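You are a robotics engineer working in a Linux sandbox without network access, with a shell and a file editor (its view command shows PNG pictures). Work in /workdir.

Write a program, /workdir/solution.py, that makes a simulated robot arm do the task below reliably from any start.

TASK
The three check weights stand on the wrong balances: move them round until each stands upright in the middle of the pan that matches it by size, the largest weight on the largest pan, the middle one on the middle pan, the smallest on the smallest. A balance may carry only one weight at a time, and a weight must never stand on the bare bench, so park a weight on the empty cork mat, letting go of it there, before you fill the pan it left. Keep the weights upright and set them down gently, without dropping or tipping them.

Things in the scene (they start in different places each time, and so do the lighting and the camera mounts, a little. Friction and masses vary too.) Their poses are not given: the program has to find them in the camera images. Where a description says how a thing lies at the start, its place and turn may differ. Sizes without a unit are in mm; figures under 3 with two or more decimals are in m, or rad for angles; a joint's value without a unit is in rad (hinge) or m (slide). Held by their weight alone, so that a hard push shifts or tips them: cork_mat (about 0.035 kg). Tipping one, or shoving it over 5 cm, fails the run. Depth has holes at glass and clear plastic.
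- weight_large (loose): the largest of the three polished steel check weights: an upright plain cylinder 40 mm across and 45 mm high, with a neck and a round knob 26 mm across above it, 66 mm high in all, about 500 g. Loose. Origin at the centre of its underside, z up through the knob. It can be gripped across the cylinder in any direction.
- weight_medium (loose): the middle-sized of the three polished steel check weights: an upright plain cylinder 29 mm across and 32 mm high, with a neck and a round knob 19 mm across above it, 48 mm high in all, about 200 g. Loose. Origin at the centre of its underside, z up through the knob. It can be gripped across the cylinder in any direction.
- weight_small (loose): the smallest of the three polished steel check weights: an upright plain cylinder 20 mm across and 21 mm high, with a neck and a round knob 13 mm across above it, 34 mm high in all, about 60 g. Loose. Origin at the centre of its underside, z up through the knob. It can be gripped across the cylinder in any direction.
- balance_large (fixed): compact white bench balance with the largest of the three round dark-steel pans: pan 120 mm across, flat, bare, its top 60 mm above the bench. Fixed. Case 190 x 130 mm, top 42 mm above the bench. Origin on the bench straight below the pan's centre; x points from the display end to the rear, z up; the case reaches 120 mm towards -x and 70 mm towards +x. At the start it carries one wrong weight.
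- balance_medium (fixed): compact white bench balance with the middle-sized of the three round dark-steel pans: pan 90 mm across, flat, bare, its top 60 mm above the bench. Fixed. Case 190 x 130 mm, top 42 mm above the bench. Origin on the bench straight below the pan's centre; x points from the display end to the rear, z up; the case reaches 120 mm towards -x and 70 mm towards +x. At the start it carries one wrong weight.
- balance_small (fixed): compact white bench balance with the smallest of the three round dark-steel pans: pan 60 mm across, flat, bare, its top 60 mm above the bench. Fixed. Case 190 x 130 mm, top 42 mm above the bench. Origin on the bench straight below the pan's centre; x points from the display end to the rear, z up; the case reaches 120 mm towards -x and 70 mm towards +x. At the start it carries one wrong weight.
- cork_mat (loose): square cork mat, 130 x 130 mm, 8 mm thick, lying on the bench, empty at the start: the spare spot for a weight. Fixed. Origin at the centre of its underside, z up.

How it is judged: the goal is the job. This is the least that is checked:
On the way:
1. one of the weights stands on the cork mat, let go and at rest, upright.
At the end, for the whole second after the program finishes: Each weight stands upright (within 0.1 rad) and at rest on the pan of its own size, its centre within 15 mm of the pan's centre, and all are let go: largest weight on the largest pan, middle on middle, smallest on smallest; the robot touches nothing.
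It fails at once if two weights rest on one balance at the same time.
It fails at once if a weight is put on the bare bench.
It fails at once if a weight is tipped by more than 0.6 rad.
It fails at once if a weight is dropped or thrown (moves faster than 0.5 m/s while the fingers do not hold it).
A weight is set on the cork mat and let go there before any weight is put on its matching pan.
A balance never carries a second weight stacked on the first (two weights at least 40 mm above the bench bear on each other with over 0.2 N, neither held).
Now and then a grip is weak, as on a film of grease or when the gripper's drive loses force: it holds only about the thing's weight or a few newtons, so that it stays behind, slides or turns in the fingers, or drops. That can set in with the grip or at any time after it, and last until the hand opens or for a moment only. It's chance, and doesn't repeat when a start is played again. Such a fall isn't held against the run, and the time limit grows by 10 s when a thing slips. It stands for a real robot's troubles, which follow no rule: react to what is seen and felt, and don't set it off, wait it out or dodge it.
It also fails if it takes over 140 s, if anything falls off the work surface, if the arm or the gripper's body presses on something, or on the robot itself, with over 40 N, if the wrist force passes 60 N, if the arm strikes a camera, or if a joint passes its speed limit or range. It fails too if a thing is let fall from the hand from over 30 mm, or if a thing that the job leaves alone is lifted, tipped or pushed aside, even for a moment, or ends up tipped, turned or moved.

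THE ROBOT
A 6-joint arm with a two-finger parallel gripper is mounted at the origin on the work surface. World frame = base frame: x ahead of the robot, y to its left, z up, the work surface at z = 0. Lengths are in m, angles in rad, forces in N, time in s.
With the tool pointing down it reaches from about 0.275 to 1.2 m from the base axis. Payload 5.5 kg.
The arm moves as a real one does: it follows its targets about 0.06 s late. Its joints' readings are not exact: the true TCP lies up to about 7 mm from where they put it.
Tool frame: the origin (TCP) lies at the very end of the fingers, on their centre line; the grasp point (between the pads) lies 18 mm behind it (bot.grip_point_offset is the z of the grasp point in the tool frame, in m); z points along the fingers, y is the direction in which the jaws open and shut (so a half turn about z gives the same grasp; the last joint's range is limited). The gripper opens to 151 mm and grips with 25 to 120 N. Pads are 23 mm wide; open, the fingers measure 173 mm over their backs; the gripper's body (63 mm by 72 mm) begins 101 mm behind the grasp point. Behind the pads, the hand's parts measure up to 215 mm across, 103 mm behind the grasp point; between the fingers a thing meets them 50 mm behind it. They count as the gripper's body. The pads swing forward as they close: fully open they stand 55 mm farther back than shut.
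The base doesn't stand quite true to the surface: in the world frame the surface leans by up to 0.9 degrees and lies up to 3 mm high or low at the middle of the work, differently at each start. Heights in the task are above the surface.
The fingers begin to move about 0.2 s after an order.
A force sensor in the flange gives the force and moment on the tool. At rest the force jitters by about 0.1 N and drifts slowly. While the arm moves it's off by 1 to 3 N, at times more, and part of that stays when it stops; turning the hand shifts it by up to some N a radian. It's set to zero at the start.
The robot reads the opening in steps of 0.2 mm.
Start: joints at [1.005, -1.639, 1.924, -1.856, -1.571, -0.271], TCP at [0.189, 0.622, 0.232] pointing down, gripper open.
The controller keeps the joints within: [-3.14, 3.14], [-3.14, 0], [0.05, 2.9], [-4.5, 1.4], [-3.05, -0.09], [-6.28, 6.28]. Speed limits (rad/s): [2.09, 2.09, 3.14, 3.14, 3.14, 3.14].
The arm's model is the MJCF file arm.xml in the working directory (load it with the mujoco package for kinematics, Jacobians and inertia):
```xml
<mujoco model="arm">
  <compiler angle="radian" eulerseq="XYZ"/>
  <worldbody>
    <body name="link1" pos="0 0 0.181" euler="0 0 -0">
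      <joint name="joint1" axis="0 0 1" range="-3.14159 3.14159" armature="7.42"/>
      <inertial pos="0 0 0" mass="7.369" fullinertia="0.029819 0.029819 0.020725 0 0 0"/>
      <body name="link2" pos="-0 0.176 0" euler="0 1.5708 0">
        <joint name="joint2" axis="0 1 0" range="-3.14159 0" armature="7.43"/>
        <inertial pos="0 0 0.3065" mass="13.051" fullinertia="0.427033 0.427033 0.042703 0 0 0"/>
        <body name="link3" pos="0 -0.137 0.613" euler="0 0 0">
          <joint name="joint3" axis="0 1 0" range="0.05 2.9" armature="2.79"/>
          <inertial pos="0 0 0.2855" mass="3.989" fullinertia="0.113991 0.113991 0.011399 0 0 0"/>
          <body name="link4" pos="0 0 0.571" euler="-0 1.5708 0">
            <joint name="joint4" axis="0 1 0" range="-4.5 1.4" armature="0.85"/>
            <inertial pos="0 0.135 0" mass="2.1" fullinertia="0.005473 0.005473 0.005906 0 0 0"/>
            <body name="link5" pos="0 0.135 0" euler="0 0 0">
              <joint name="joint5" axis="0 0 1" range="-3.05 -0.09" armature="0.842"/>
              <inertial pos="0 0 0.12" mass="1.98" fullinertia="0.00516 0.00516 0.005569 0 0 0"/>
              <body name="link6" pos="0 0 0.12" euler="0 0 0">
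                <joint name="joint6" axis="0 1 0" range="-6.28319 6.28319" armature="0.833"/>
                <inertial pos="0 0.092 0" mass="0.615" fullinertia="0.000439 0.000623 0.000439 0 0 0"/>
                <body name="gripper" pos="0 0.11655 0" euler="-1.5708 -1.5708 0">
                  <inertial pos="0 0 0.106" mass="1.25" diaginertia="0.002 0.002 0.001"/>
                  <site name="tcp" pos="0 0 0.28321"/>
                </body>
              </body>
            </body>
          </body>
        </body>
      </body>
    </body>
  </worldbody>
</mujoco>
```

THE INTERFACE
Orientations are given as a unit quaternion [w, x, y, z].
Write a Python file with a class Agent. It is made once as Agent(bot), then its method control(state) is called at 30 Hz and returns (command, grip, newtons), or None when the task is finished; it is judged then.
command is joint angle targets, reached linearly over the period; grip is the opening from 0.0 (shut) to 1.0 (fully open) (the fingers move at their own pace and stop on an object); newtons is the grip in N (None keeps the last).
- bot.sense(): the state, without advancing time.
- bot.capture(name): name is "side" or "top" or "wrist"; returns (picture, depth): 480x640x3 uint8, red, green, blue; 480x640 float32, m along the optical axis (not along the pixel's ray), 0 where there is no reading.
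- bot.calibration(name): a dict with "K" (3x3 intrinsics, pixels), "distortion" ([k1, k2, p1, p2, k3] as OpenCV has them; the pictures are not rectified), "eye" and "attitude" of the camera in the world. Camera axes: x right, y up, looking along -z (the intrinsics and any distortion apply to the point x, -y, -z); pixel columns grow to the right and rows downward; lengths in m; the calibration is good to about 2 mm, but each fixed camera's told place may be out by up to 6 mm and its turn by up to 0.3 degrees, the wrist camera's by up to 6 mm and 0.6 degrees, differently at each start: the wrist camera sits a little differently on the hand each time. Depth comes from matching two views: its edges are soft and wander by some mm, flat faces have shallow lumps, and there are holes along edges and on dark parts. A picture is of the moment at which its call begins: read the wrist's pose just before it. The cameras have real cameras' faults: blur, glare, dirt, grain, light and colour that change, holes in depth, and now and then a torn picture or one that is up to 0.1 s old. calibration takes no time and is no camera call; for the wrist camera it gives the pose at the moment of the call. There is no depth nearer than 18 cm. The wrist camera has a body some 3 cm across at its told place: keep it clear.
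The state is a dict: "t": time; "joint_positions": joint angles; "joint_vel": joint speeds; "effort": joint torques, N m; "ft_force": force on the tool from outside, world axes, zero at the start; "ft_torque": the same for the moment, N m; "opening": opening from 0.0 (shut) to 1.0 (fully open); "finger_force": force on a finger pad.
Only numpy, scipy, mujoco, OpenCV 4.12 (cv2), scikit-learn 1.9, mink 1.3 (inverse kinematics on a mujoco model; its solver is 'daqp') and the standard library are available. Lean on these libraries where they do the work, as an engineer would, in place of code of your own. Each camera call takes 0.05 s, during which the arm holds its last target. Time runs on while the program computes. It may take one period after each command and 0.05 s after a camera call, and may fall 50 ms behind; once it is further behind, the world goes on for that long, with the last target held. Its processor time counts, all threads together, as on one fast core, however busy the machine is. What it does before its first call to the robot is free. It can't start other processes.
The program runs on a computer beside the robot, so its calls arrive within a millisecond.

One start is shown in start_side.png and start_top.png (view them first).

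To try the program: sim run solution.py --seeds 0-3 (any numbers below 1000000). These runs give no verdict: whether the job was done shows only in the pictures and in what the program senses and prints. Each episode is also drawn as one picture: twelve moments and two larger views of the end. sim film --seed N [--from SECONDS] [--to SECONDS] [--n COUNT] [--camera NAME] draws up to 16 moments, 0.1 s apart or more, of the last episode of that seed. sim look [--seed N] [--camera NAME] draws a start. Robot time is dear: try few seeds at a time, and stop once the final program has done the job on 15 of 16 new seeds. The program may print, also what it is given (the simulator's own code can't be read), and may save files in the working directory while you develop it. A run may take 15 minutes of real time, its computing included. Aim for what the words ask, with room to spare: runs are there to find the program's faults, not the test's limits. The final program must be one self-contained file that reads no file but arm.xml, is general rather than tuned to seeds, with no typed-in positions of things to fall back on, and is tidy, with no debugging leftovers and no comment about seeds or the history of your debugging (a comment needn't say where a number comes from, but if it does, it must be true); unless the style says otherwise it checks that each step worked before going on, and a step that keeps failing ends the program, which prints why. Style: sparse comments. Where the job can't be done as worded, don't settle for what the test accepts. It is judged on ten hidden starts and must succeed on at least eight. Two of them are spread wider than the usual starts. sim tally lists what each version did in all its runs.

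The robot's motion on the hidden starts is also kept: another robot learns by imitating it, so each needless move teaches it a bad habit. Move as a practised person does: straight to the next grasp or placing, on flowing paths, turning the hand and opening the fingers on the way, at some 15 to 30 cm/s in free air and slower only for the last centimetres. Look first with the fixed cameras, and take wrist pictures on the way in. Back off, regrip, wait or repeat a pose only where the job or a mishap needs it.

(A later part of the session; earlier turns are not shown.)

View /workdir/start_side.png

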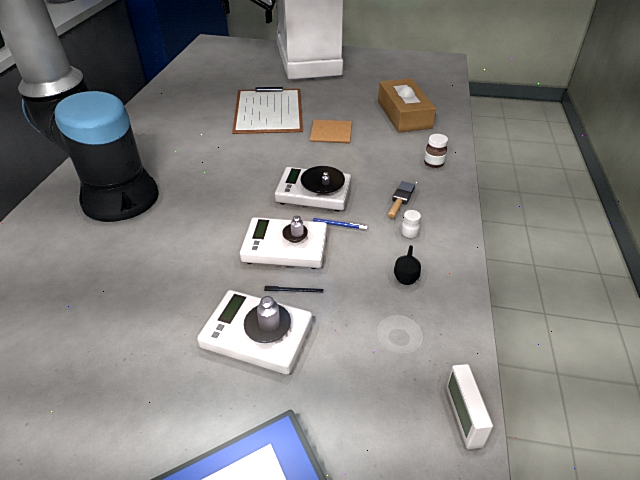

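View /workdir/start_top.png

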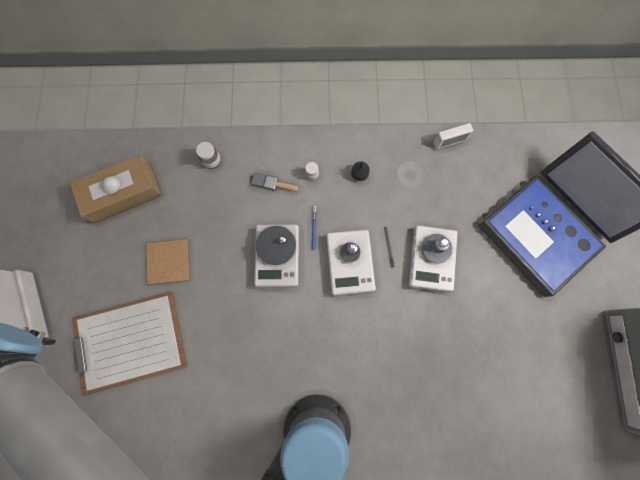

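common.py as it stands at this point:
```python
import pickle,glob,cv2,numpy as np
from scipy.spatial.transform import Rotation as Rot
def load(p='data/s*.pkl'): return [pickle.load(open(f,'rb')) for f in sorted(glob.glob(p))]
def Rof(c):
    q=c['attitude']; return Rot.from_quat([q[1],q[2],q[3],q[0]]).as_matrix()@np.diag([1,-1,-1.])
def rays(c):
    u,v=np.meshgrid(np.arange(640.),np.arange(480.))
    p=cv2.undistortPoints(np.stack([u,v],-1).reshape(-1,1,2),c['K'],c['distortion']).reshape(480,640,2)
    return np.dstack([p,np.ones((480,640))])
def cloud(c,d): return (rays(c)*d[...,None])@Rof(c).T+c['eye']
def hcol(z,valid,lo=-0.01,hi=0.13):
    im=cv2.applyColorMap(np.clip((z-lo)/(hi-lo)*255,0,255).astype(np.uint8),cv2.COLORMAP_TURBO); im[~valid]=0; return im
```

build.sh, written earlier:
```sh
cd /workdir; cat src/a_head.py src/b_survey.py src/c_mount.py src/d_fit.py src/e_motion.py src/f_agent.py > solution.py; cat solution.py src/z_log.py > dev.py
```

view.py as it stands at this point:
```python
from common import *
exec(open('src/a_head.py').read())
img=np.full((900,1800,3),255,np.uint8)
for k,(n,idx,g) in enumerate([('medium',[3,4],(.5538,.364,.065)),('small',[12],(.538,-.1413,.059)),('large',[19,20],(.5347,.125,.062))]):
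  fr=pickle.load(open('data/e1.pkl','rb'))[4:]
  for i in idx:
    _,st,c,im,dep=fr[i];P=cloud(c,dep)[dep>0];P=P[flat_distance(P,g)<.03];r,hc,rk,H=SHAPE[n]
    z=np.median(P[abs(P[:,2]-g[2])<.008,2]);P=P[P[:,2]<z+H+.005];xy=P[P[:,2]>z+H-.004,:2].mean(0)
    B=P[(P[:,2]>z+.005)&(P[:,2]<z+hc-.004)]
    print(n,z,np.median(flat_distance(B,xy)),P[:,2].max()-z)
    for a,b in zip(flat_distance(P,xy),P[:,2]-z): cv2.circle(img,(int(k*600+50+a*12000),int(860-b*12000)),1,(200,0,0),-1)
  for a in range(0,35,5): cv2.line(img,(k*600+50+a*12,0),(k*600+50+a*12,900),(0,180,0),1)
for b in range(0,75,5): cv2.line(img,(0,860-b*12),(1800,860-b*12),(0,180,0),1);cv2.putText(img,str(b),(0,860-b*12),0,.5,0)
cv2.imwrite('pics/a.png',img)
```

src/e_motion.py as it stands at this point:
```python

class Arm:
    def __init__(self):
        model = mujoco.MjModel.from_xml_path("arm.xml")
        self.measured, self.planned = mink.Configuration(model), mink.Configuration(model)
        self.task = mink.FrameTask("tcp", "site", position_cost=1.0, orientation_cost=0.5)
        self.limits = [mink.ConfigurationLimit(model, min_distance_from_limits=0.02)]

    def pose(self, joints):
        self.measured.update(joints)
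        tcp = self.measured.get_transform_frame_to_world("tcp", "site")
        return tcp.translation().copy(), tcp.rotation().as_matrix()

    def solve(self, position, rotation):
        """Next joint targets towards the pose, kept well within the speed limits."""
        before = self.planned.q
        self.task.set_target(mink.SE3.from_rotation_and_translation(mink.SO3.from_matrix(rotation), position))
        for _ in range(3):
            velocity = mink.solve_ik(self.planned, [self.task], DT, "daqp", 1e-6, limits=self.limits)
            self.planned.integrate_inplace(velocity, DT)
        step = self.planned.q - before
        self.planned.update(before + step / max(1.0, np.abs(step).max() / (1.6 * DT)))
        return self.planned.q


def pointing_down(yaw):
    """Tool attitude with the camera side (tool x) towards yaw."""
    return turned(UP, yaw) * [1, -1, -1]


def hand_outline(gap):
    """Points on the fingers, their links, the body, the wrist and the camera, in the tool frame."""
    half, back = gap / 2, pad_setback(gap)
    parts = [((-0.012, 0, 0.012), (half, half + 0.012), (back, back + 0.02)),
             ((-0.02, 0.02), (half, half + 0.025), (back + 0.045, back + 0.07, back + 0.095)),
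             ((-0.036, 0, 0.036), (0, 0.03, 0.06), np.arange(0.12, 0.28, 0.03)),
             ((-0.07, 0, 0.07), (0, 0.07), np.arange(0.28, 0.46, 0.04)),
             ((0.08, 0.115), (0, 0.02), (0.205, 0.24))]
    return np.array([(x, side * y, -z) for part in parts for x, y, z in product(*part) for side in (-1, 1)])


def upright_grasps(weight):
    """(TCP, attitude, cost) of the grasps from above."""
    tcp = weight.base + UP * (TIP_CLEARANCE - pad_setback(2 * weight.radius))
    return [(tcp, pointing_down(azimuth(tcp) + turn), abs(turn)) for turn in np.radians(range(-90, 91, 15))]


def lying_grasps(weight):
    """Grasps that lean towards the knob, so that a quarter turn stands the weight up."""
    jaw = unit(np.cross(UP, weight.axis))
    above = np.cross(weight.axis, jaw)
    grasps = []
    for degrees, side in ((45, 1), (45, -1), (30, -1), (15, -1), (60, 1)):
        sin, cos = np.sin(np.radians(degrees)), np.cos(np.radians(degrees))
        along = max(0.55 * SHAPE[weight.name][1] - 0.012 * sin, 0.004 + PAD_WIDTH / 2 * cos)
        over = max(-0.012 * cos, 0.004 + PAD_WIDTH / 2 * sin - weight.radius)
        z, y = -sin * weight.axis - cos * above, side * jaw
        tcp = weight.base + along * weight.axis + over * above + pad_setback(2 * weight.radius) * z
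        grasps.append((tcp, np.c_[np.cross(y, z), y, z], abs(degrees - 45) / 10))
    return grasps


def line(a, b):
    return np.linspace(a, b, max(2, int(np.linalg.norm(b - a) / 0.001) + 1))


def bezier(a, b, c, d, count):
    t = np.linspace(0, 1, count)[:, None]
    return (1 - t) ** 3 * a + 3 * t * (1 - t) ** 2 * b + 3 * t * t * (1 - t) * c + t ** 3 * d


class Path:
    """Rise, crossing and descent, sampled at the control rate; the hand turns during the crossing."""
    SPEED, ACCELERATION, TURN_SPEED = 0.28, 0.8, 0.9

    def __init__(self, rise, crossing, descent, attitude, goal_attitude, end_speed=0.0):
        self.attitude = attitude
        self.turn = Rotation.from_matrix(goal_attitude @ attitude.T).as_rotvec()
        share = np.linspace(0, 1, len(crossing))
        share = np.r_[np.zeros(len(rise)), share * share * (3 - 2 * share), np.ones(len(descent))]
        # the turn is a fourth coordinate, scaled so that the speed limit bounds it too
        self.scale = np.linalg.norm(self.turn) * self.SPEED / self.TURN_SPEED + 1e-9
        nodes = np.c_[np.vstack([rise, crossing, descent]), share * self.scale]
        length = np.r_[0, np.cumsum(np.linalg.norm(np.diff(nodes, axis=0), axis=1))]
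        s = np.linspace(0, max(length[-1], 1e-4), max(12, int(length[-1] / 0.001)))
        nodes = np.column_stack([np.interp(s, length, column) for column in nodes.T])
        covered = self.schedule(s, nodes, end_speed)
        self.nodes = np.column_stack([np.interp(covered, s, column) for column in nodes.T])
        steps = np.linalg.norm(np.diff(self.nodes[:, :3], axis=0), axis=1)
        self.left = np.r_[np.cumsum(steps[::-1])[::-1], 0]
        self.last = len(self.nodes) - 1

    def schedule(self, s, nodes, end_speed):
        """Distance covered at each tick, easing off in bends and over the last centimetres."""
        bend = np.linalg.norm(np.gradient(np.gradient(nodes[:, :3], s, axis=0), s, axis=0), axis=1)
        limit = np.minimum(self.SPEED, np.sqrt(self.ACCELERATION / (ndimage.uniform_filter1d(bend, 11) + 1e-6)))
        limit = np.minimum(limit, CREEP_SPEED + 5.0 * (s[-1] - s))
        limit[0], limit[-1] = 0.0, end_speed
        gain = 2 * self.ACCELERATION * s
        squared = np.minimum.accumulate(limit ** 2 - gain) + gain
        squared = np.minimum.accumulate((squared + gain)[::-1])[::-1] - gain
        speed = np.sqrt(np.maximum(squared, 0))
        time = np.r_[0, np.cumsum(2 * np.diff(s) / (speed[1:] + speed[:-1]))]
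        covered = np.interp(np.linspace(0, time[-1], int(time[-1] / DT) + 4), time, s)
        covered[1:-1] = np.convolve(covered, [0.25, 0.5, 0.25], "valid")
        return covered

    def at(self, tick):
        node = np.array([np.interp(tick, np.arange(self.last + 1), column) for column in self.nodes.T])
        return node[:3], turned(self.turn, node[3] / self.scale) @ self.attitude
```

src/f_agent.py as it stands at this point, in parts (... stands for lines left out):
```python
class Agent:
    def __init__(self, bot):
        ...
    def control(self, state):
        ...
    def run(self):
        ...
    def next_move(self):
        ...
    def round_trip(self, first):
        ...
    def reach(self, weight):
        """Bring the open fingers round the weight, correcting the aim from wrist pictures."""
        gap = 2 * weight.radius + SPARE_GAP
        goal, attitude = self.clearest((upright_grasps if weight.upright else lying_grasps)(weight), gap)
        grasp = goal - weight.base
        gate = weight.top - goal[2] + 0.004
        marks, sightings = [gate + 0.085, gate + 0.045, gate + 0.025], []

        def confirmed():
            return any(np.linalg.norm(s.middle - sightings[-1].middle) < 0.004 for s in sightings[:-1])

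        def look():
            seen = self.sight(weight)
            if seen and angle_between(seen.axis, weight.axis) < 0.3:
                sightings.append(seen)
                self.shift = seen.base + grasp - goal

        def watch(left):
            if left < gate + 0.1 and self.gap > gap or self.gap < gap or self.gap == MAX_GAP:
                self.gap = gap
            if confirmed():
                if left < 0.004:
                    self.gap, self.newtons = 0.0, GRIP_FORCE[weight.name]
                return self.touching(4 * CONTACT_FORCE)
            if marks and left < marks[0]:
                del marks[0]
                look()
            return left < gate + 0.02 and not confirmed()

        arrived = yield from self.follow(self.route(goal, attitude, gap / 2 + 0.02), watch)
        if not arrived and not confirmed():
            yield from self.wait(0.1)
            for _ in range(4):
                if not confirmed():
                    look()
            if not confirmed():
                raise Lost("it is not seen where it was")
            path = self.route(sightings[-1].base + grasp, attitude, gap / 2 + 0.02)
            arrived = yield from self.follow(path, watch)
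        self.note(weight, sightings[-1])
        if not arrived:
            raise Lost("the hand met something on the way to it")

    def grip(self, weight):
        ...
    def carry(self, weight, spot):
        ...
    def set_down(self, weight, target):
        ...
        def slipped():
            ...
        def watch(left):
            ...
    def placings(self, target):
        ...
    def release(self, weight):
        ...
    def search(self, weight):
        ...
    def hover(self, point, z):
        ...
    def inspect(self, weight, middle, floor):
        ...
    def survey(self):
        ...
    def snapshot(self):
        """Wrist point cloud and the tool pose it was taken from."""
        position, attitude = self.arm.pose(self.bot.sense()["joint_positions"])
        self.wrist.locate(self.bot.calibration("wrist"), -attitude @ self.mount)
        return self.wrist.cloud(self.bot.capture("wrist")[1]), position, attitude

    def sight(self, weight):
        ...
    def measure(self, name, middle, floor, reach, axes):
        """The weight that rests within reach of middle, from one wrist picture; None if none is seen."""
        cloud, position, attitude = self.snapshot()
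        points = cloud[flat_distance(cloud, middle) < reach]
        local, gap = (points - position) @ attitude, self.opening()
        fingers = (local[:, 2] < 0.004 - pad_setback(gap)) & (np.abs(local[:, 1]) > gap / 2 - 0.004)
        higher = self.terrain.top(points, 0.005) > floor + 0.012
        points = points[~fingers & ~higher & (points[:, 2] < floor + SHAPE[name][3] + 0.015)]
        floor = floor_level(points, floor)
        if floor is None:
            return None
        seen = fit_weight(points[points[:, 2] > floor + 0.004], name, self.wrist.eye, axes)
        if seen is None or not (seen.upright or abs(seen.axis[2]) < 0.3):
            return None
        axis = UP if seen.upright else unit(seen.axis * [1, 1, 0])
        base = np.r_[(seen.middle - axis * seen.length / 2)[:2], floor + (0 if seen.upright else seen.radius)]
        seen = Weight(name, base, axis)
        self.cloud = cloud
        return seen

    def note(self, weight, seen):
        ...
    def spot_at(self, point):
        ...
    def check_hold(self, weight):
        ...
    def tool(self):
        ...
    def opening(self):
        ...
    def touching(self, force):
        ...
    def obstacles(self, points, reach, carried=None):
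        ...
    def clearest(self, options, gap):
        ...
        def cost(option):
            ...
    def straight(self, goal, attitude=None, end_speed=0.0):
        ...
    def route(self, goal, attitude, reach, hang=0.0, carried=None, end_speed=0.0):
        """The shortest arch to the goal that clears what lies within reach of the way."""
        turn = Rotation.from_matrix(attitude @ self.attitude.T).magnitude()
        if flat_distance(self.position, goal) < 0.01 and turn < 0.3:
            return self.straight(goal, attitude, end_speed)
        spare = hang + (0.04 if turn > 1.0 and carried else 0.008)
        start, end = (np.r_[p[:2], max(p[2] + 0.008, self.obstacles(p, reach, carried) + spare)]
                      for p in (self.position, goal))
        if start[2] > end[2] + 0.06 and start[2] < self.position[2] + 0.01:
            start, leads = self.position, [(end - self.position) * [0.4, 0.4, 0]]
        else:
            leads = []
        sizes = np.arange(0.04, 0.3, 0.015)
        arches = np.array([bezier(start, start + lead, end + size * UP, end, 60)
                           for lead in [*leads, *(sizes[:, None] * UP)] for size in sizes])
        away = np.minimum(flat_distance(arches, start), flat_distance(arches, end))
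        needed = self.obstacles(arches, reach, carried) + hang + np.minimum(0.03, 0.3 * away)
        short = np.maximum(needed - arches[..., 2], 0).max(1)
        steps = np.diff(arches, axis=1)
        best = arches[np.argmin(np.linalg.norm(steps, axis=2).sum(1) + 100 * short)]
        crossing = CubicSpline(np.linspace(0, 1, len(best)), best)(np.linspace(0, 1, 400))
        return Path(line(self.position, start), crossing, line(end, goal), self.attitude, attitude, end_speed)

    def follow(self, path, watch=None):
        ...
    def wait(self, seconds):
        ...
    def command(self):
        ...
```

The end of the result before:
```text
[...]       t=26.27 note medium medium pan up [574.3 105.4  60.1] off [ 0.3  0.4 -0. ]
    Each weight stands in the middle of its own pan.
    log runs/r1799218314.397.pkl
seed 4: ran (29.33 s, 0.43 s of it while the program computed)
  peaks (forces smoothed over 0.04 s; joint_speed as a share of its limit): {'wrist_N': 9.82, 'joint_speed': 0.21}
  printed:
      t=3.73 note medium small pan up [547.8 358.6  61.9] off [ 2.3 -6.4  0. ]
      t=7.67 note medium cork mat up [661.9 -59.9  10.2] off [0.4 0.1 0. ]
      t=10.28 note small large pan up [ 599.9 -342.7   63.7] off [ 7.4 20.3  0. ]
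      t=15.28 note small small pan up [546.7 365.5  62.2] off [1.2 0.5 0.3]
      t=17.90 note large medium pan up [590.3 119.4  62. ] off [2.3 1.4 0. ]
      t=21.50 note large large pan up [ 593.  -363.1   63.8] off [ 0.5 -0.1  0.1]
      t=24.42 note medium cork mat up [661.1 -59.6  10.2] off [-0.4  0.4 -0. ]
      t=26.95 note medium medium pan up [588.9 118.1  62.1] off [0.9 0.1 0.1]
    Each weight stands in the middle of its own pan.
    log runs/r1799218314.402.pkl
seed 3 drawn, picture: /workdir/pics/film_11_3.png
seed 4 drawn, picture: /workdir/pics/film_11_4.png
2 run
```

```bash
cd /workdir; cat > plot.py <<'E'
import sys,pickle,numpy as np,cv2,mujoco,glob
def loadrun(f):
    L=pickle.load(open(f,'rb'));L['frames']=[x for g in sorted(glob.glob(f+'.f*')) for x in pickle.load(open(g,'rb'))];return L
if __name__=='__main__':
    L=pickle.load(open(sys.argv[1],'rb'));S=[s for s in L['states'] if s[1] is not None]
    m=mujoco.MjModel.from_xml_path('arm.xml');d=mujoco.MjData(m)
    def fk(q): d.qpos[:]=q;mujoco.mj_kinematics(m,d);return d.site_xpos[0].copy()
    def vel(s):
        d.qpos[:]=s['joint_positions'];mujoco.mj_forward(m,d);J=np.zeros((3,6));mujoco.mj_jacSite(m,d,J,None,0);return np.linalg.norm(J@s['joint_vel'])
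    t=np.array([s['t'] for s,_ in S]);P=np.array([fk(s['joint_positions']) for s,_ in S]);C=np.array([fk(c[0]) for _,c in S])
    t0,t1=(float(sys.argv[2]),float(sys.argv[3])) if len(sys.argv)>2 else (0,t[-1])
    rows=[('z',[P[:,2],C[:,2]]),('speed',[[vel(s) for s,_ in S]]),('F',np.array([s['ft_force'] for s,_ in S]).T[::-1]),('gap',[[s['opening']*151 for s,_ in S],[c[1]*151 for _,c in S],[s['finger_force'] for s,_ in S]])]
    img=np.full((1400,1900,3),255,np.uint8);k=(t>=t0)&(t<=t1);X=lambda t:(60+(t-t0)/(t1-t0)*1820)
    for i,(n,ys) in enumerate(rows):
        ys=np.array(ys)[:,k];lo,hi=ys.min(),ys.max()
        if n=='gap':hi=min(hi,80)
        for v in np.linspace(lo,hi,5):
            y=int(i*270+260-(v-lo)/(hi-lo)*245);cv2.line(img,(60,y),(1880,y),(220,)*3);cv2.putText(img,'%.3g'%v,(0,y),0,.45,0)
        cv2.putText(img,n,(70,i*270+25),0,.6,0)
        for y,c in zip(ys,[(200,0,0),(0,0,220),(0,150,0)]): cv2.polylines(img,[np.c_[X(t[k]),i*270+260-(np.minimum(y,hi)-lo)/(hi-lo)*245].astype(np.int32)],0,c,1,cv2.LINE_AA)
    for s in np.arange(np.ceil(t0),t1): cv2.putText(img,'%d'%s,(int(X(s)),1095),0,.45,0);cv2.line(img,(int(X(s)),0),(int(X(s)),1080),(235,)*3)
    cv2.polylines(img,[np.c_[950-P[k,1]*1300,1395-P[k,2]*1300].astype(np.int32)],0,(200,0,0),1,cv2.LINE_AA)
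    cv2.imwrite('pics/a.png',img)
E
python plot.py runs/r1799218314.397.pkl
```

View /workdir/pics/a.png

View /workdir/pics/film_11_3.png

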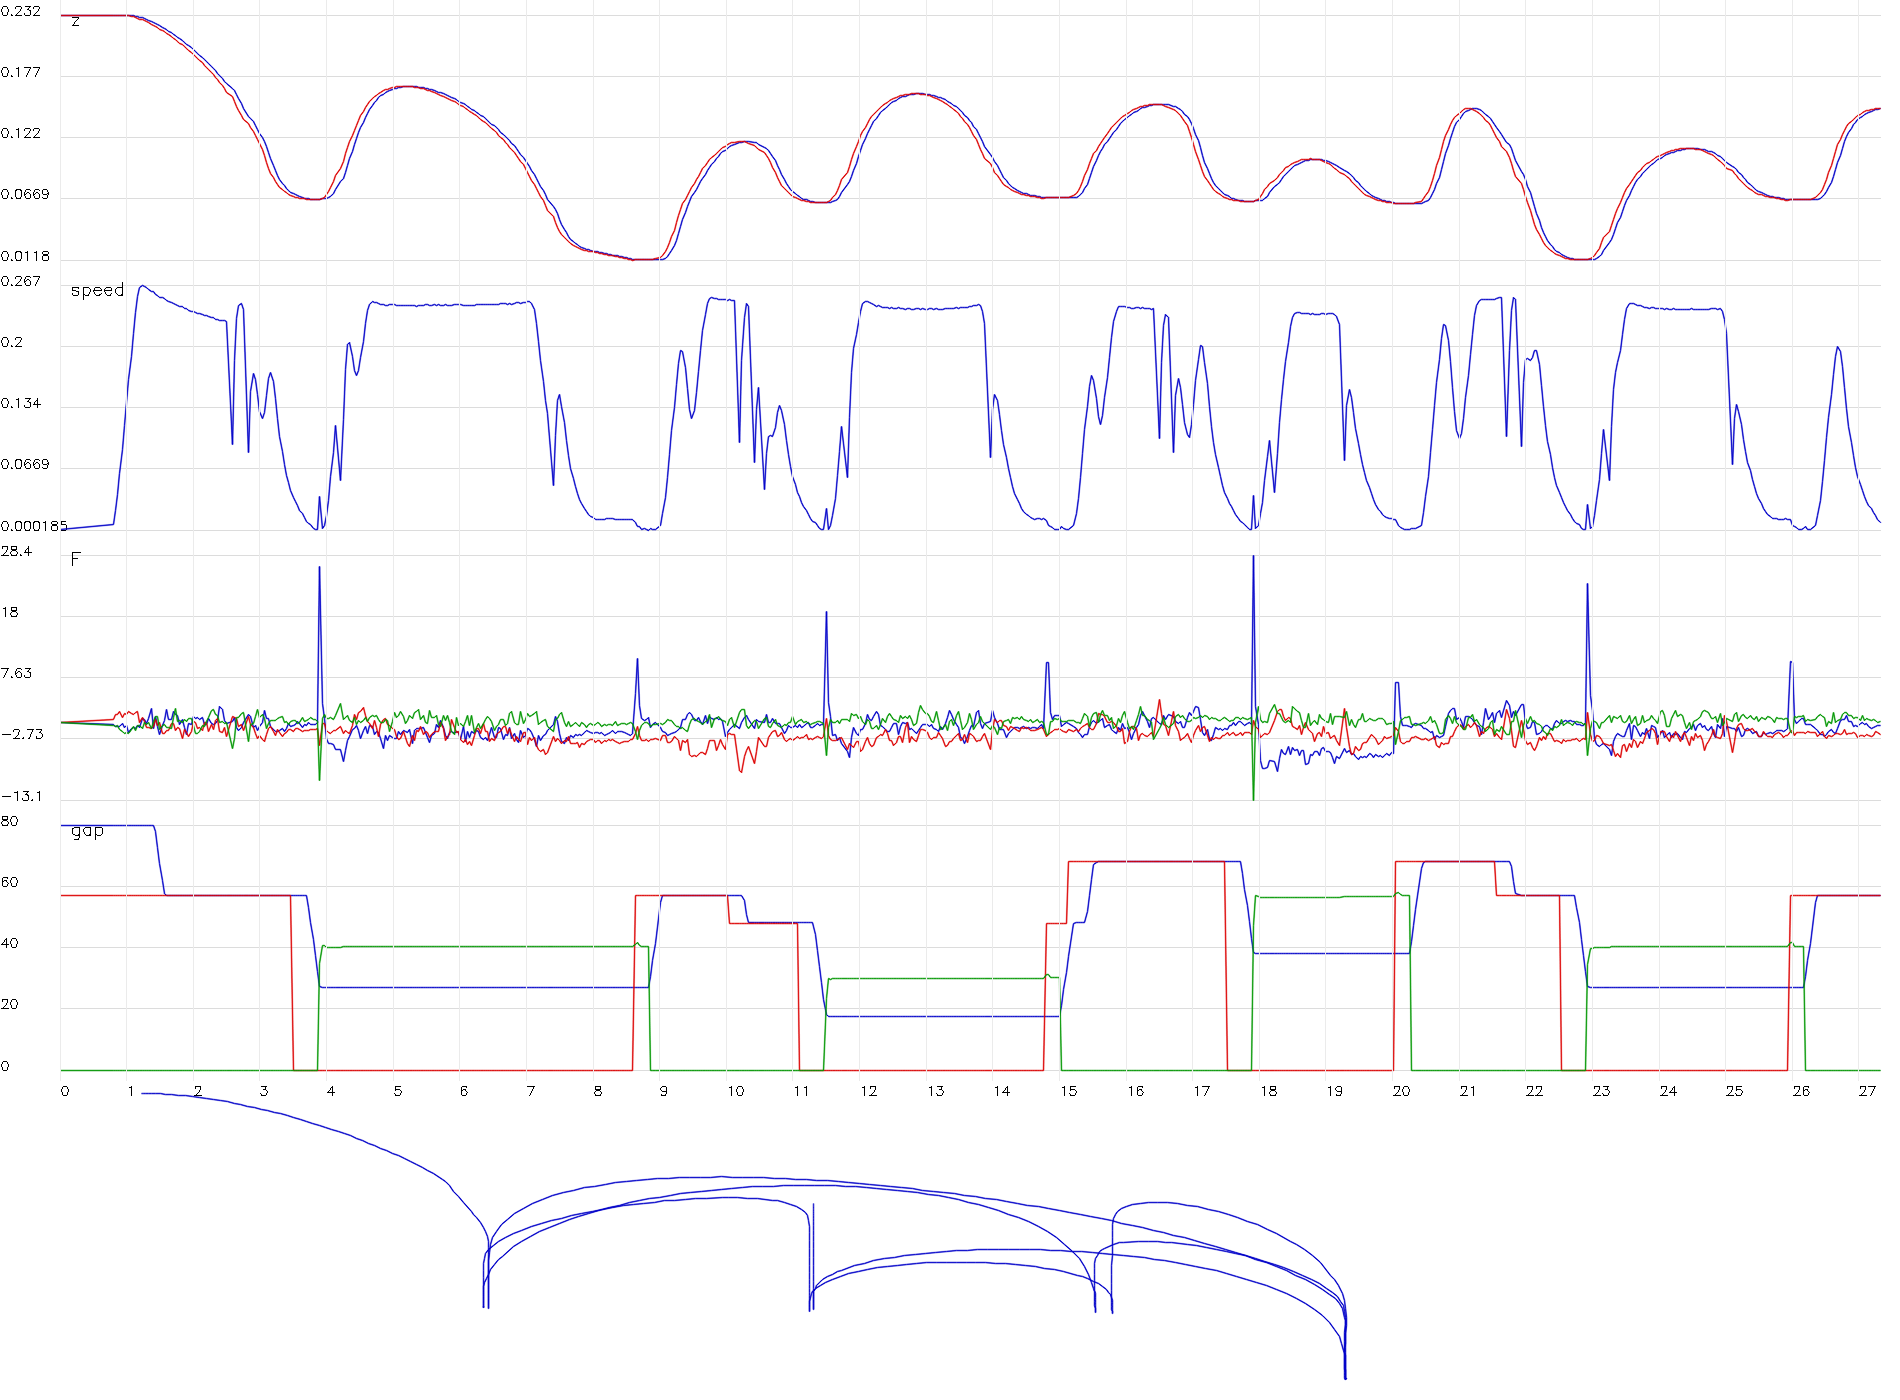

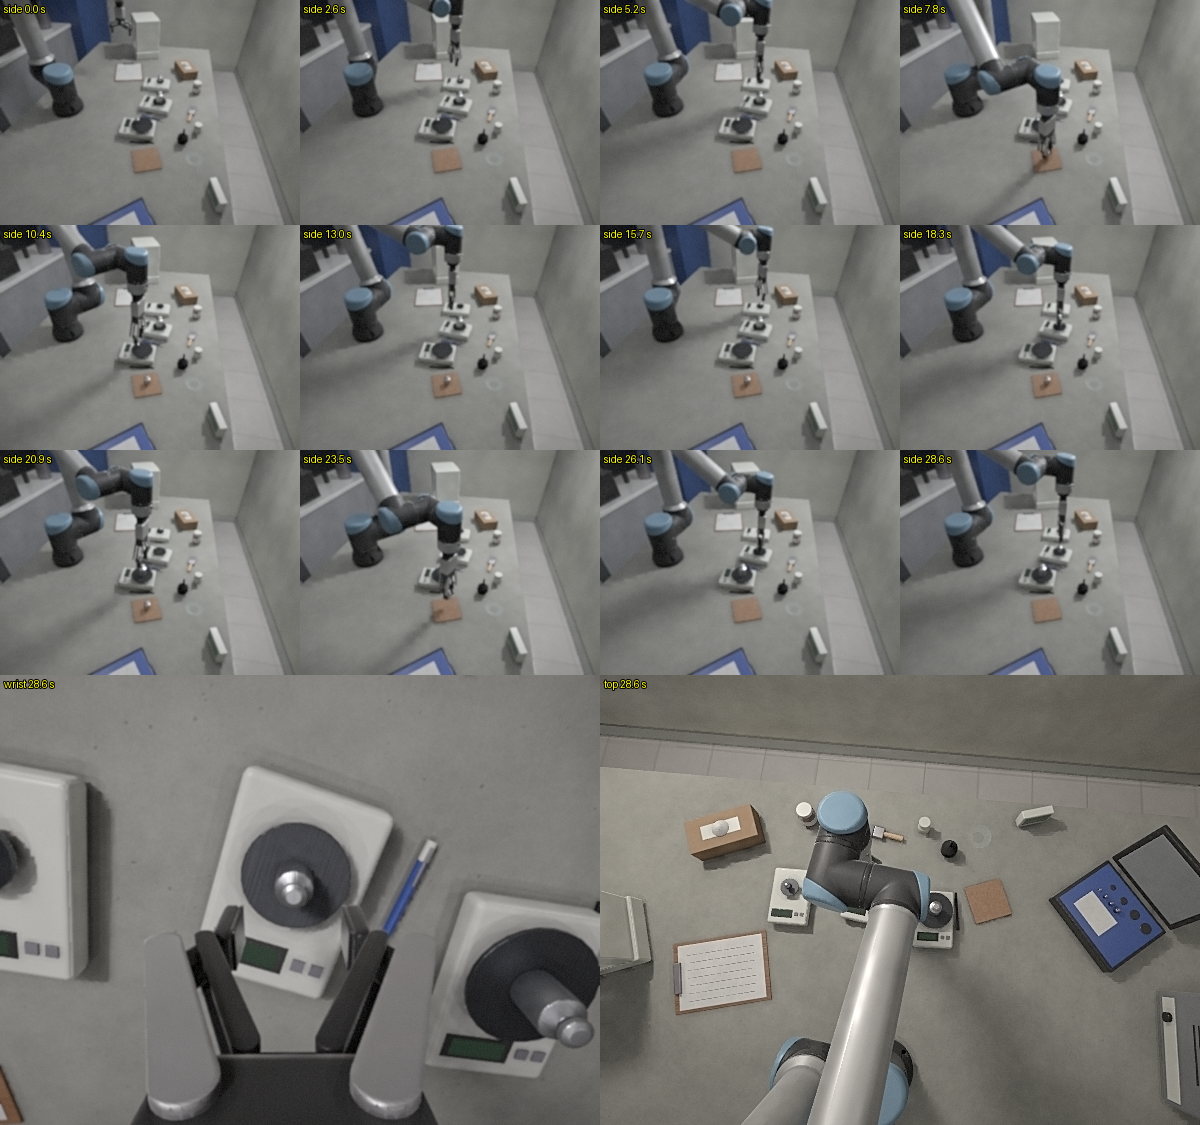

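```bash
cd /workdir; python - <<'E'
s=open('src/e_motion.py').read()
s=s.replace("""        limit = np.minimum(limit, CREEP_SPEED + 5.0 * (s[-1] - s))
""","""        middle = len(s) // 2
        limit[:middle] = np.minimum.accumulate(limit[:middle][::-1])[::-1]
        limit[middle:] = np.minimum.accumulate(limit[middle:])
        limit = np.minimum(limit, CREEP_SPEED + 5.0 * (s[-1] - s))
""")
open('src/e_motion.py','w').write(s)
s=open('src/f_agent.py').read()
s=s.replace("sizes = np.arange(0.04, 0.3, 0.015)","sizes = np.arange(np.clip(0.28 * flat_distance(start, end), 0.02, 0.09), 0.3, 0.015)")
s=s.replace("""        marks, sightings = [gate + 0.085, gate + 0.045, gate + 0.025], []
""","""        sightings = [replace(weight)] if weight.spot is None or weight.spot.measured else []
        marks = [gate + 0.07, gate + 0.04, gate + 0.022][len(sightings):]
""")
s=s.replace("left < gate + 0.02 and not confirmed()","left < gate + 0.014 and not confirmed()")
s=s.replace("if left < gate + 0.1 and self.gap > gap or self.gap < gap or self.gap == MAX_GAP:","if self.gap < gap or self.position[2] > start + 0.04 or self.gap == MAX_GAP:")
s=s.replace("        grasp = goal - weight.base\n","        grasp, start = goal - weight.base, self.position[2]\n")
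s=s.replace("""        seen = Weight(name, base, axis)
        self.cloud = cloud
        return seen
""","""        return Weight(name, base, axis)
""")
s=s.replace("""        return self.wrist.cloud(self.bot.capture("wrist")[1]), position, attitude""","""        self.cloud = self.wrist.cloud(self.bot.capture("wrist")[1])
        return self.cloud, position, attitude""")
open('src/f_agent.py','w').write(s)
E
cat > fr.py <<'E'
import sys
from common import *
from plot import loadrun
L=loadrun(sys.argv[1]);ims=[]
for i in map(int,sys.argv[2:]):
    n,st,c,im,dep=L['frames'][i];P=cloud(c,dep)
    a=np.ascontiguousarray(im[...,::-1]);cv2.putText(a,'%d %.2f'%(i,st['t']),(5,15),0,.5,(0,255,255))
    ims.append(np.hstack([a,hcol(P[...,2],dep>0,0,.2)]))
cv2.imwrite('pics/b.png',np.vstack(ims))
E
python fr.py runs/r1799218314.397.pkl 11 12; sh build.sh;  sim run dev.py --seeds 6-11
```

View /workdir/pics/b.png

```text
seed 6: ran (31.22 s, 0.4 s of it while the program computed)
  peaks (forces smoothed over 0.04 s; joint_speed as a share of its limit): {'wrist_N': 9.7, 'joint_speed': 0.23}
  printed:
      t=3.50 note medium small pan up [499.4 368.9  65.3] off [-4.6 -2.1  0. ]
      t=9.30 note medium cork mat up [ 546.9 -382.1   10.8] off [ 0.9 -0.1  0. ]
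      t=12.78 note small large pan up [605.1 101.   63.5] off [35.1 -4.   0. ]
      t=15.78 note small small pan up [504.4 370.9  65.4] off [ 0.4 -0.1  0. ]
      t=19.53 note large medium pan up [ 603.9 -122.2   62.9] off [ 4.9 -2.2  0. ]
      t=22.20 note large large pan up [569.9 105.2  63.5] off [-0.1  0.2 -0. ]
      t=25.93 note medium cork mat up [ 545.8 -382.2   11. ] off [-0.2 -0.2  0.1]
      t=28.83 note medium medium pan up [ 599.5 -120.4   62.9] off [ 0.5 -0.4 -0.1]
    Each weight stands in the middle of its own pan.
    log runs/r1799218420.718.pkl
seed 7: ran (35.73 s, 0.92 s of it while the program computed)
  peaks (forces smoothed over 0.04 s; joint_speed as a share of its limit): {'wrist_N': 11.09, 'joint_speed': 0.22}
  printed:
      t=4.38 note small large pan up [605.  133.6  64.8] off [25.  18.6  0. ]
      t=7.28 note small cork mat up [485.  272.   13.5] off [1. 1. 0.]
      t=10.59 note large medium pan up [ 535.1 -111.8   61.2] off [6.1 1.2 0. ]
      t=13.32 note large large pan up [579.8 115.   64.5] off [-0.2  0.  -0.3]
      t=17.04 note medium small pan up [ 559.3 -360.    58.9] off [ 0.3 -8.   0. ]
      t=19.81 note medium medium pan up [ 529.5 -113.2   61. ] off [ 0.5 -0.2 -0.2]
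      t=22.94 note small cork mat up [484.8 271.1  13.3] off [ 0.8  0.1 -0.2]
      t=23.34 hold None [-0.   0.   6.4] frame 22
      t=23.34 hold None [-0.   0.   6.4] frame 23
      t=23.69 hold None [-0.   0.   6.4] frame 24
      t=23.69 hold None [-0.   0.   6.4] frame 25
      t=23.69 hold None [-0.   0.   6.4] frame 26
    Looking for the small weight: it slipped out of the fingers
      t=24.48 note small cork mat up [485.2 271.7  13.5] off [ 1.2  0.7 -0. ]
      t=25.24 note small cork mat up [485.2 271.2  13.4] off [ 1.2  0.2 -0.1]
      t=25.81 hold None [-0.   0.   6.4] frame 30
      t=25.81 hold None [-0.   0.   6.4] frame 31
      t=26.16 hold None [-0.   0.   6.4] frame 32
      t=26.16 hold None [-0.   0.   6.4] frame 33
      t=26.16 hold None [-0.   0.   6.4] frame 34
    Looking for the small weight: it slipped out of the fingers
      t=26.94 note small cork mat up [485.5 271.2  13.5] off [ 1.5  0.2 -0.1]
      t=27.71 note small cork mat up [485.6 271.3  13.4] off [ 1.6  0.3 -0.1]
      t=28.27 hold None [0.  0.  6.4] frame 38
      t=28.27 hold None [0.  0.  6.4] frame 39
      t=28.62 hold None [0.  0.  6.4] frame 40
      t=28.62 hold None [0.  0.  6.4] frame 41
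      t=28.62 hold None [0.  0.  6.4] frame 42
    Looking for the small weight: it slipped out of the fingers
      t=29.41 note small cork mat up [485.5 271.7  13.5] off [ 1.5  0.7 -0.1]
      t=30.18 note small cork mat up [485.9 271.7  13.5] off [ 1.9  0.7 -0.1]
      t=30.74 hold None [0.  0.  6.4] frame 46
      t=30.74 hold None [0.  0.  6.4] frame 47
      t=31.04 hold None [0.  0.  6.4] frame 48
      t=31.04 hold None [0.  0.  6.4] frame 49
      t=31.04 hold None [0.  0.  6.4] frame 50
    Looking for the small weight: it slipped out of the fingers
      t=31.82 note small cork mat up [486.1 271.7  13.5] off [ 2.1  0.7 -0.1]
      t=32.59 note small cork mat up [486.1 271.8  13.5] off [ 2.1  0.8 -0. ]
      t=33.16 hold None [0.  0.  6.4] frame 54
      t=33.16 hold None [0.  0.  6.4] frame 55
      t=33.46 hold None [0.  0.  6.4] frame 56
      t=33.46 hold None [0.  0.  6.4] frame 57
      t=33.46 hold None [0.  0.  6.4] frame 58
    Looking for the small weight: it slipped out of the fingers
      t=34.25 note small cork mat up [486.5 272.3  13.5] off [ 2.5  1.3 -0.1]
    Stopped: moving the small weight keeps failing
    log runs/r1799218420.710.pkl
seed 8: ran (36.55 s, 1.3 s of it while the program computed)
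  peaks (forces smoothed over 0.04 s; joint_speed as a share of its limit): {'wrist_N': 12.06, 'joint_speed': 0.24}
  printed:
      t=4.23 note small large pan up [483.6 116.7  61.2] off [-28.4   2.7   0. ]
      t=8.57 note small cork mat up [ 585.8 -409.5   10. ] off [-0.2 -0.5  0. ]
      t=11.42 note large medium pan up [ 587.1 -126.2   61.1] off [0.6 2.8 0. ]
      t=14.22 note large large pan up [512.4 114.   60.9] off [ 0.4  0.  -0.4]
      t=16.93 note medium small pan up [518.9 342.9  60.7] off [-3.6 -3.1  0. ]
      t=20.77 note medium medium pan up [ 587.  -129.3   61.1] off [ 0.5 -0.3  0. ]
      t=23.40 note small cork mat up [ 586.  -410.5   10.1] off [ 0.  -1.5  0.1]
      t=23.80 hold None [0.  0.  6.4] frame 22
      t=23.80 hold None [0.  0.  6.4] frame 23
      t=24.17 hold None [0.  0.  6.4] frame 24
      t=24.17 hold None [0.  0.  6.4] frame 25
      t=24.17 hold None [0.  0.  6.4] frame 26
    Looking for the small weight: it slipped out of the fingers
      t=24.98 note small cork mat up [ 585.3 -411.7   10. ] off [-0.7 -2.7 -0. ]
      t=25.74 note small cork mat up [ 585.7 -411.5   10. ] off [-0.3 -2.5  0. ]
      t=26.31 hold None [0.  0.  6.4] frame 30
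      t=26.31 hold None [0.  0.  6.4] frame 31
      t=26.68 hold None [0.  0.  6.4] frame 32
      t=26.68 hold None [0.  0.  6.4] frame 33
      t=26.68 hold None [0.  0.  6.4] frame 34
    Looking for the small weight: it slipped out of the fingers
      t=27.48 note small cork mat up [ 585.8 -410.8   10. ] off [-0.2 -1.8 -0. ]
      t=28.24 note small cork mat up [ 586.  -410.8   10. ] off [-0.  -1.8 -0. ]
      t=28.81 hold None [0.  0.  6.4] frame 38
      t=28.81 hold None [0.  0.  6.4] frame 39
      t=29.19 hold None [0.  0.  6.4] frame 40
      t=29.19 hold None [0.  0.  6.4] frame 41
      t=29.19 hold None [0.  0.  6.4] frame 42
    Looking for the small weight: it slipped out of the fingers
      t=30.02 note small cork mat up [ 586.8 -410.3    9.9] off [ 0.8 -1.3 -0. ]
      t=30.79 note small cork mat up [ 587.  -410.2   10. ] off [ 1.  -1.2 -0. ]
      t=31.36 hold None [0.  0.  6.4] frame 46
      t=31.36 hold None [0.  0.  6.4] frame 47
      t=31.71 hold None [0.  0.  6.4] frame 48
      t=31.71 hold None [0.  0.  6.4] frame 49
      t=31.71 hold None [0.  0.  6.4] frame 50
    Looking for the small weight: it slipped out of the fingers
      t=32.61 note small cork mat up [ 587.1 -409.7    9.9] off [ 1.1 -0.7 -0. ]
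      t=33.38 note small cork mat up [ 586.7 -409.8   10. ] off [ 0.7 -0.8 -0. ]
      t=33.94 hold None [-0.   0.   6.4] frame 54
      t=33.94 hold None [-0.   0.   6.4] frame 55
      t=34.31 hold None [-0.   0.   6.4] frame 56
      t=34.31 hold None [-0.   0.   6.4] frame 57
      t=34.31 hold None [-0.   0.   6.4] frame 58
    Looking for the small weight: it slipped out of the fingers
      t=35.13 note small cork mat up [ 585.9 -411.1   10. ] off [-0.1 -2.1  0. ]
    Stopped: moving the small weight keeps failing
    log runs/r1799218420.591.pkl
seed 9: ran (30.21 s, 0.49 s of it while the program computed)
  peaks (forces smoothed over 0.04 s; joint_speed as a share of its limit): {'wrist_N': 11.29, 'joint_speed': 0.23}
  printed:
      t=3.60 note medium small pan up [513.5 372.6  56. ] off [8.5 5.6 0. ]
      t=7.03 note medium cork mat up [574.2  48.    5.4] off [-0.8 -0.   0. ]
      t=10.18 note small large pan up [ 558.3 -353.2   59.8] off [-26.7  17.8   0. ]
      t=15.35 note small small pan up [505.9 367.3  56.9] off [0.9 0.3 0.9]
      t=19.03 note large medium pan up [ 567.9 -108.5   57.8] off [-4.1  3.5  0. ]
      t=21.83 note large large pan up [ 583.9 -369.6   60.5] off [-1.1  1.4  0.7]
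      t=25.27 note medium cork mat up [573.8  47.8   4.5] off [-1.2 -0.2 -0.9]
      t=27.77 note medium medium pan up [ 572.2 -112.    58.6] off [ 0.2 -0.   0.7]
    Each weight stands in the middle of its own pan.
    log runs/r1799218420.693.pkl
seed 10: ran (33.68 s, 0.4 s of it while the program computed)
  peaks (forces smoothed over 0.04 s; joint_speed as a share of its limit): {'wrist_N': 9.64, 'joint_speed': 0.28}
  printed:
      t=5.33 note small large pan up [ 524.1 -147.5   60.7] off [-26.9 -13.5   0. ]
      t=10.47 note small cork mat up [504.1 454.   13.1] off [0.1 0.  0. ]
      t=13.52 note large medium pan up [543.3 126.1  62.2] off [-0.7 -4.4  0. ]
      t=16.35 note large large pan up [ 550.7 -133.5   60.6] off [-0.3  0.5 -0.1]
      t=19.07 note medium small pan up [ 591.  -364.4   59.3] off [-3.   8.1  0. ]
      t=22.93 note medium medium pan up [544.4 130.7  62.3] off [0.4 0.2 0.1]
      t=25.77 note small cork mat up [503.  454.   12.9] off [-1.  -0.  -0.2]
      t=31.37 note small small pan up [ 595.2 -372.7   59.6] off [ 1.2 -0.2  0.3]
    Each weight stands in the middle of its own pan.
    log runs/r1799218466.276.pkl
seed 11: ran (33.56 s, 0.64 s of it while the program computed)
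  peaks (forces smoothed over 0.04 s; joint_speed as a share of its limit): {'wrist_N': 17.97, 'joint_speed': 0.27}
  printed:
      t=5.31 note medium small pan up [ 513.  -112.2   57.9] off [-0.  -0.2  0. ]
      t=7.62 hold None [0.  0.  5.7] frame 9
      t=7.62 hold None [0.  0.  5.7] frame 10
      t=7.93 hold None [0.  0.  5.7] frame 11
      t=7.93 hold None [0.  0.  5.7] frame 12
      t=7.93 hold None [0.  0.  5.7] frame 13
    Looking for the medium weight: it slipped out of the fingers
      t=8.72 note medium cork mat up [516.4 292.2   4.2] off [  0.4 -10.8   0. ]
      t=9.62 note medium cork mat up [516.9 291.9   4. ] off [  0.9 -11.1  -0.2]
      t=11.79 note medium cork mat up [516.4 303.1   4. ] off [ 0.4  0.1 -0.3]
      t=14.21 note small large pan up [591.7 112.1  57.6] off [-3.3 -6.9  0. ]
      t=16.98 note small small pan up [ 513.4 -112.1   57.8] off [ 0.4 -0.1 -0.1]
      t=19.66 note large medium pan up [ 513.7 -363.5   59.7] off [4.7 0.5 0. ]
      t=23.39 note large large pan up [595.  119.7  57.5] off [ 0.   0.7 -0.1]
      t=26.06 note medium cork mat up [516.4 302.5   3.6] off [ 0.4 -0.5 -0.7]
      t=26.46 hold None [-0.   0.   5.7] frame 29
      t=31.18 note medium medium pan up [ 509.1 -364.    59.7] off [ 0.1  0.  -0. ]
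    Each weight stands in the middle of its own pan.
    log runs/r1799218466.940.pkl
seed 6 drawn, picture: /workdir/pics/film_17_6.png
seed 7 drawn, picture: /workdir/pics/film_17_7.png
seed 8 drawn, picture: /workdir/pics/film_17_8.png
seed 9 drawn, picture: /workdir/pics/film_17_9.png
seed 10 drawn, picture: /workdir/pics/film_17_10.png
seed 11 drawn, picture: /workdir/pics/film_17_11.png
6 run
```

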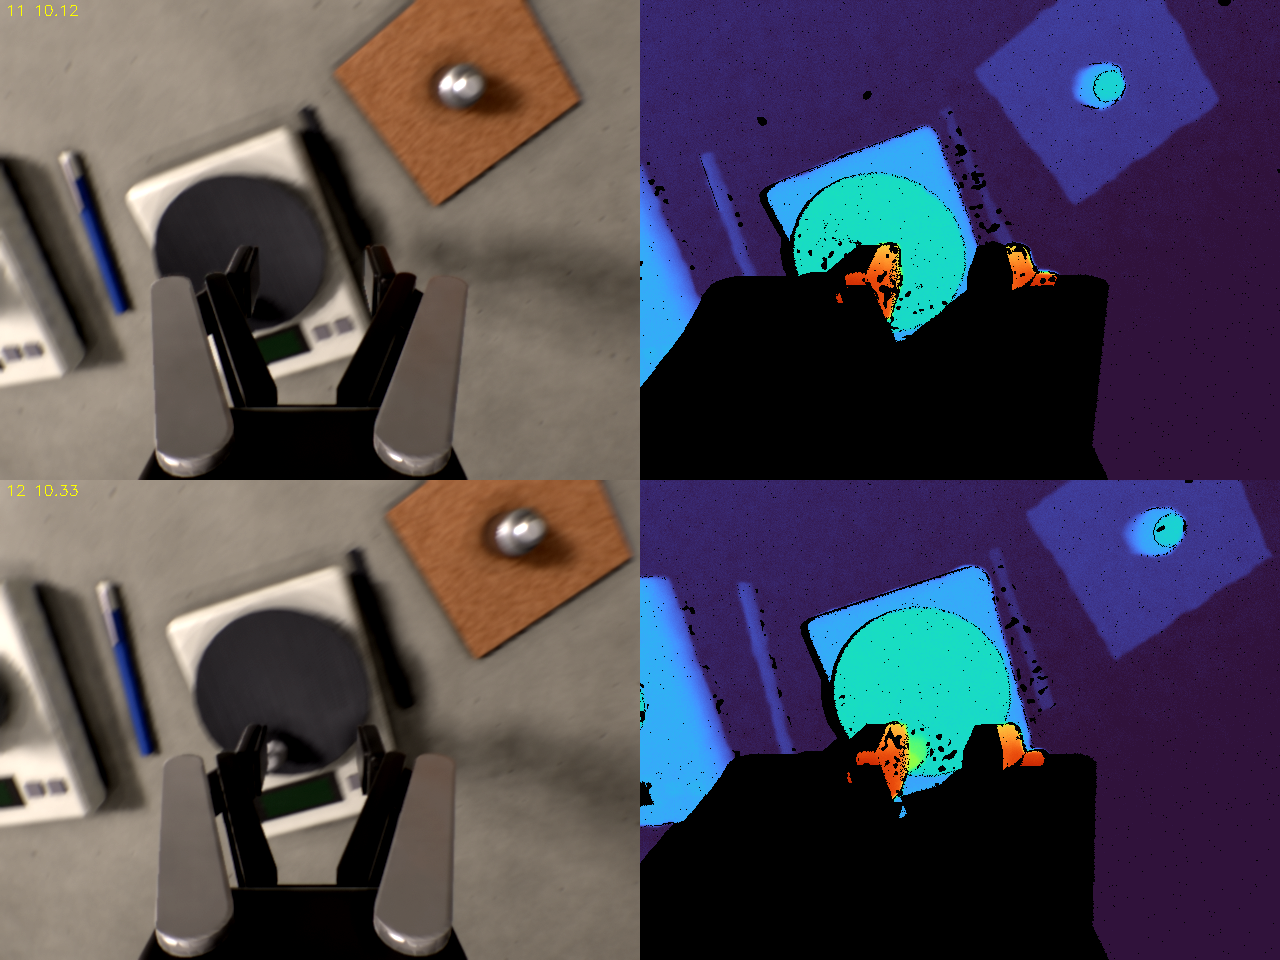

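```bash
cd /workdir; python fr.py runs/r1799218420.710.pkl 22 24; cp pics/b.png pics/c.png; python fr.py runs/r1799218466.940.pkl 9 11; python -c "
import cv2,numpy as np
cv2.imwrite('pics/b.png',cv2.resize(np.vstack([cv2.imread('pics/c.png'),cv2.imread('pics/b.png')]),None,fx=.7,fy=.7))"
```

View /workdir/pics/b.png

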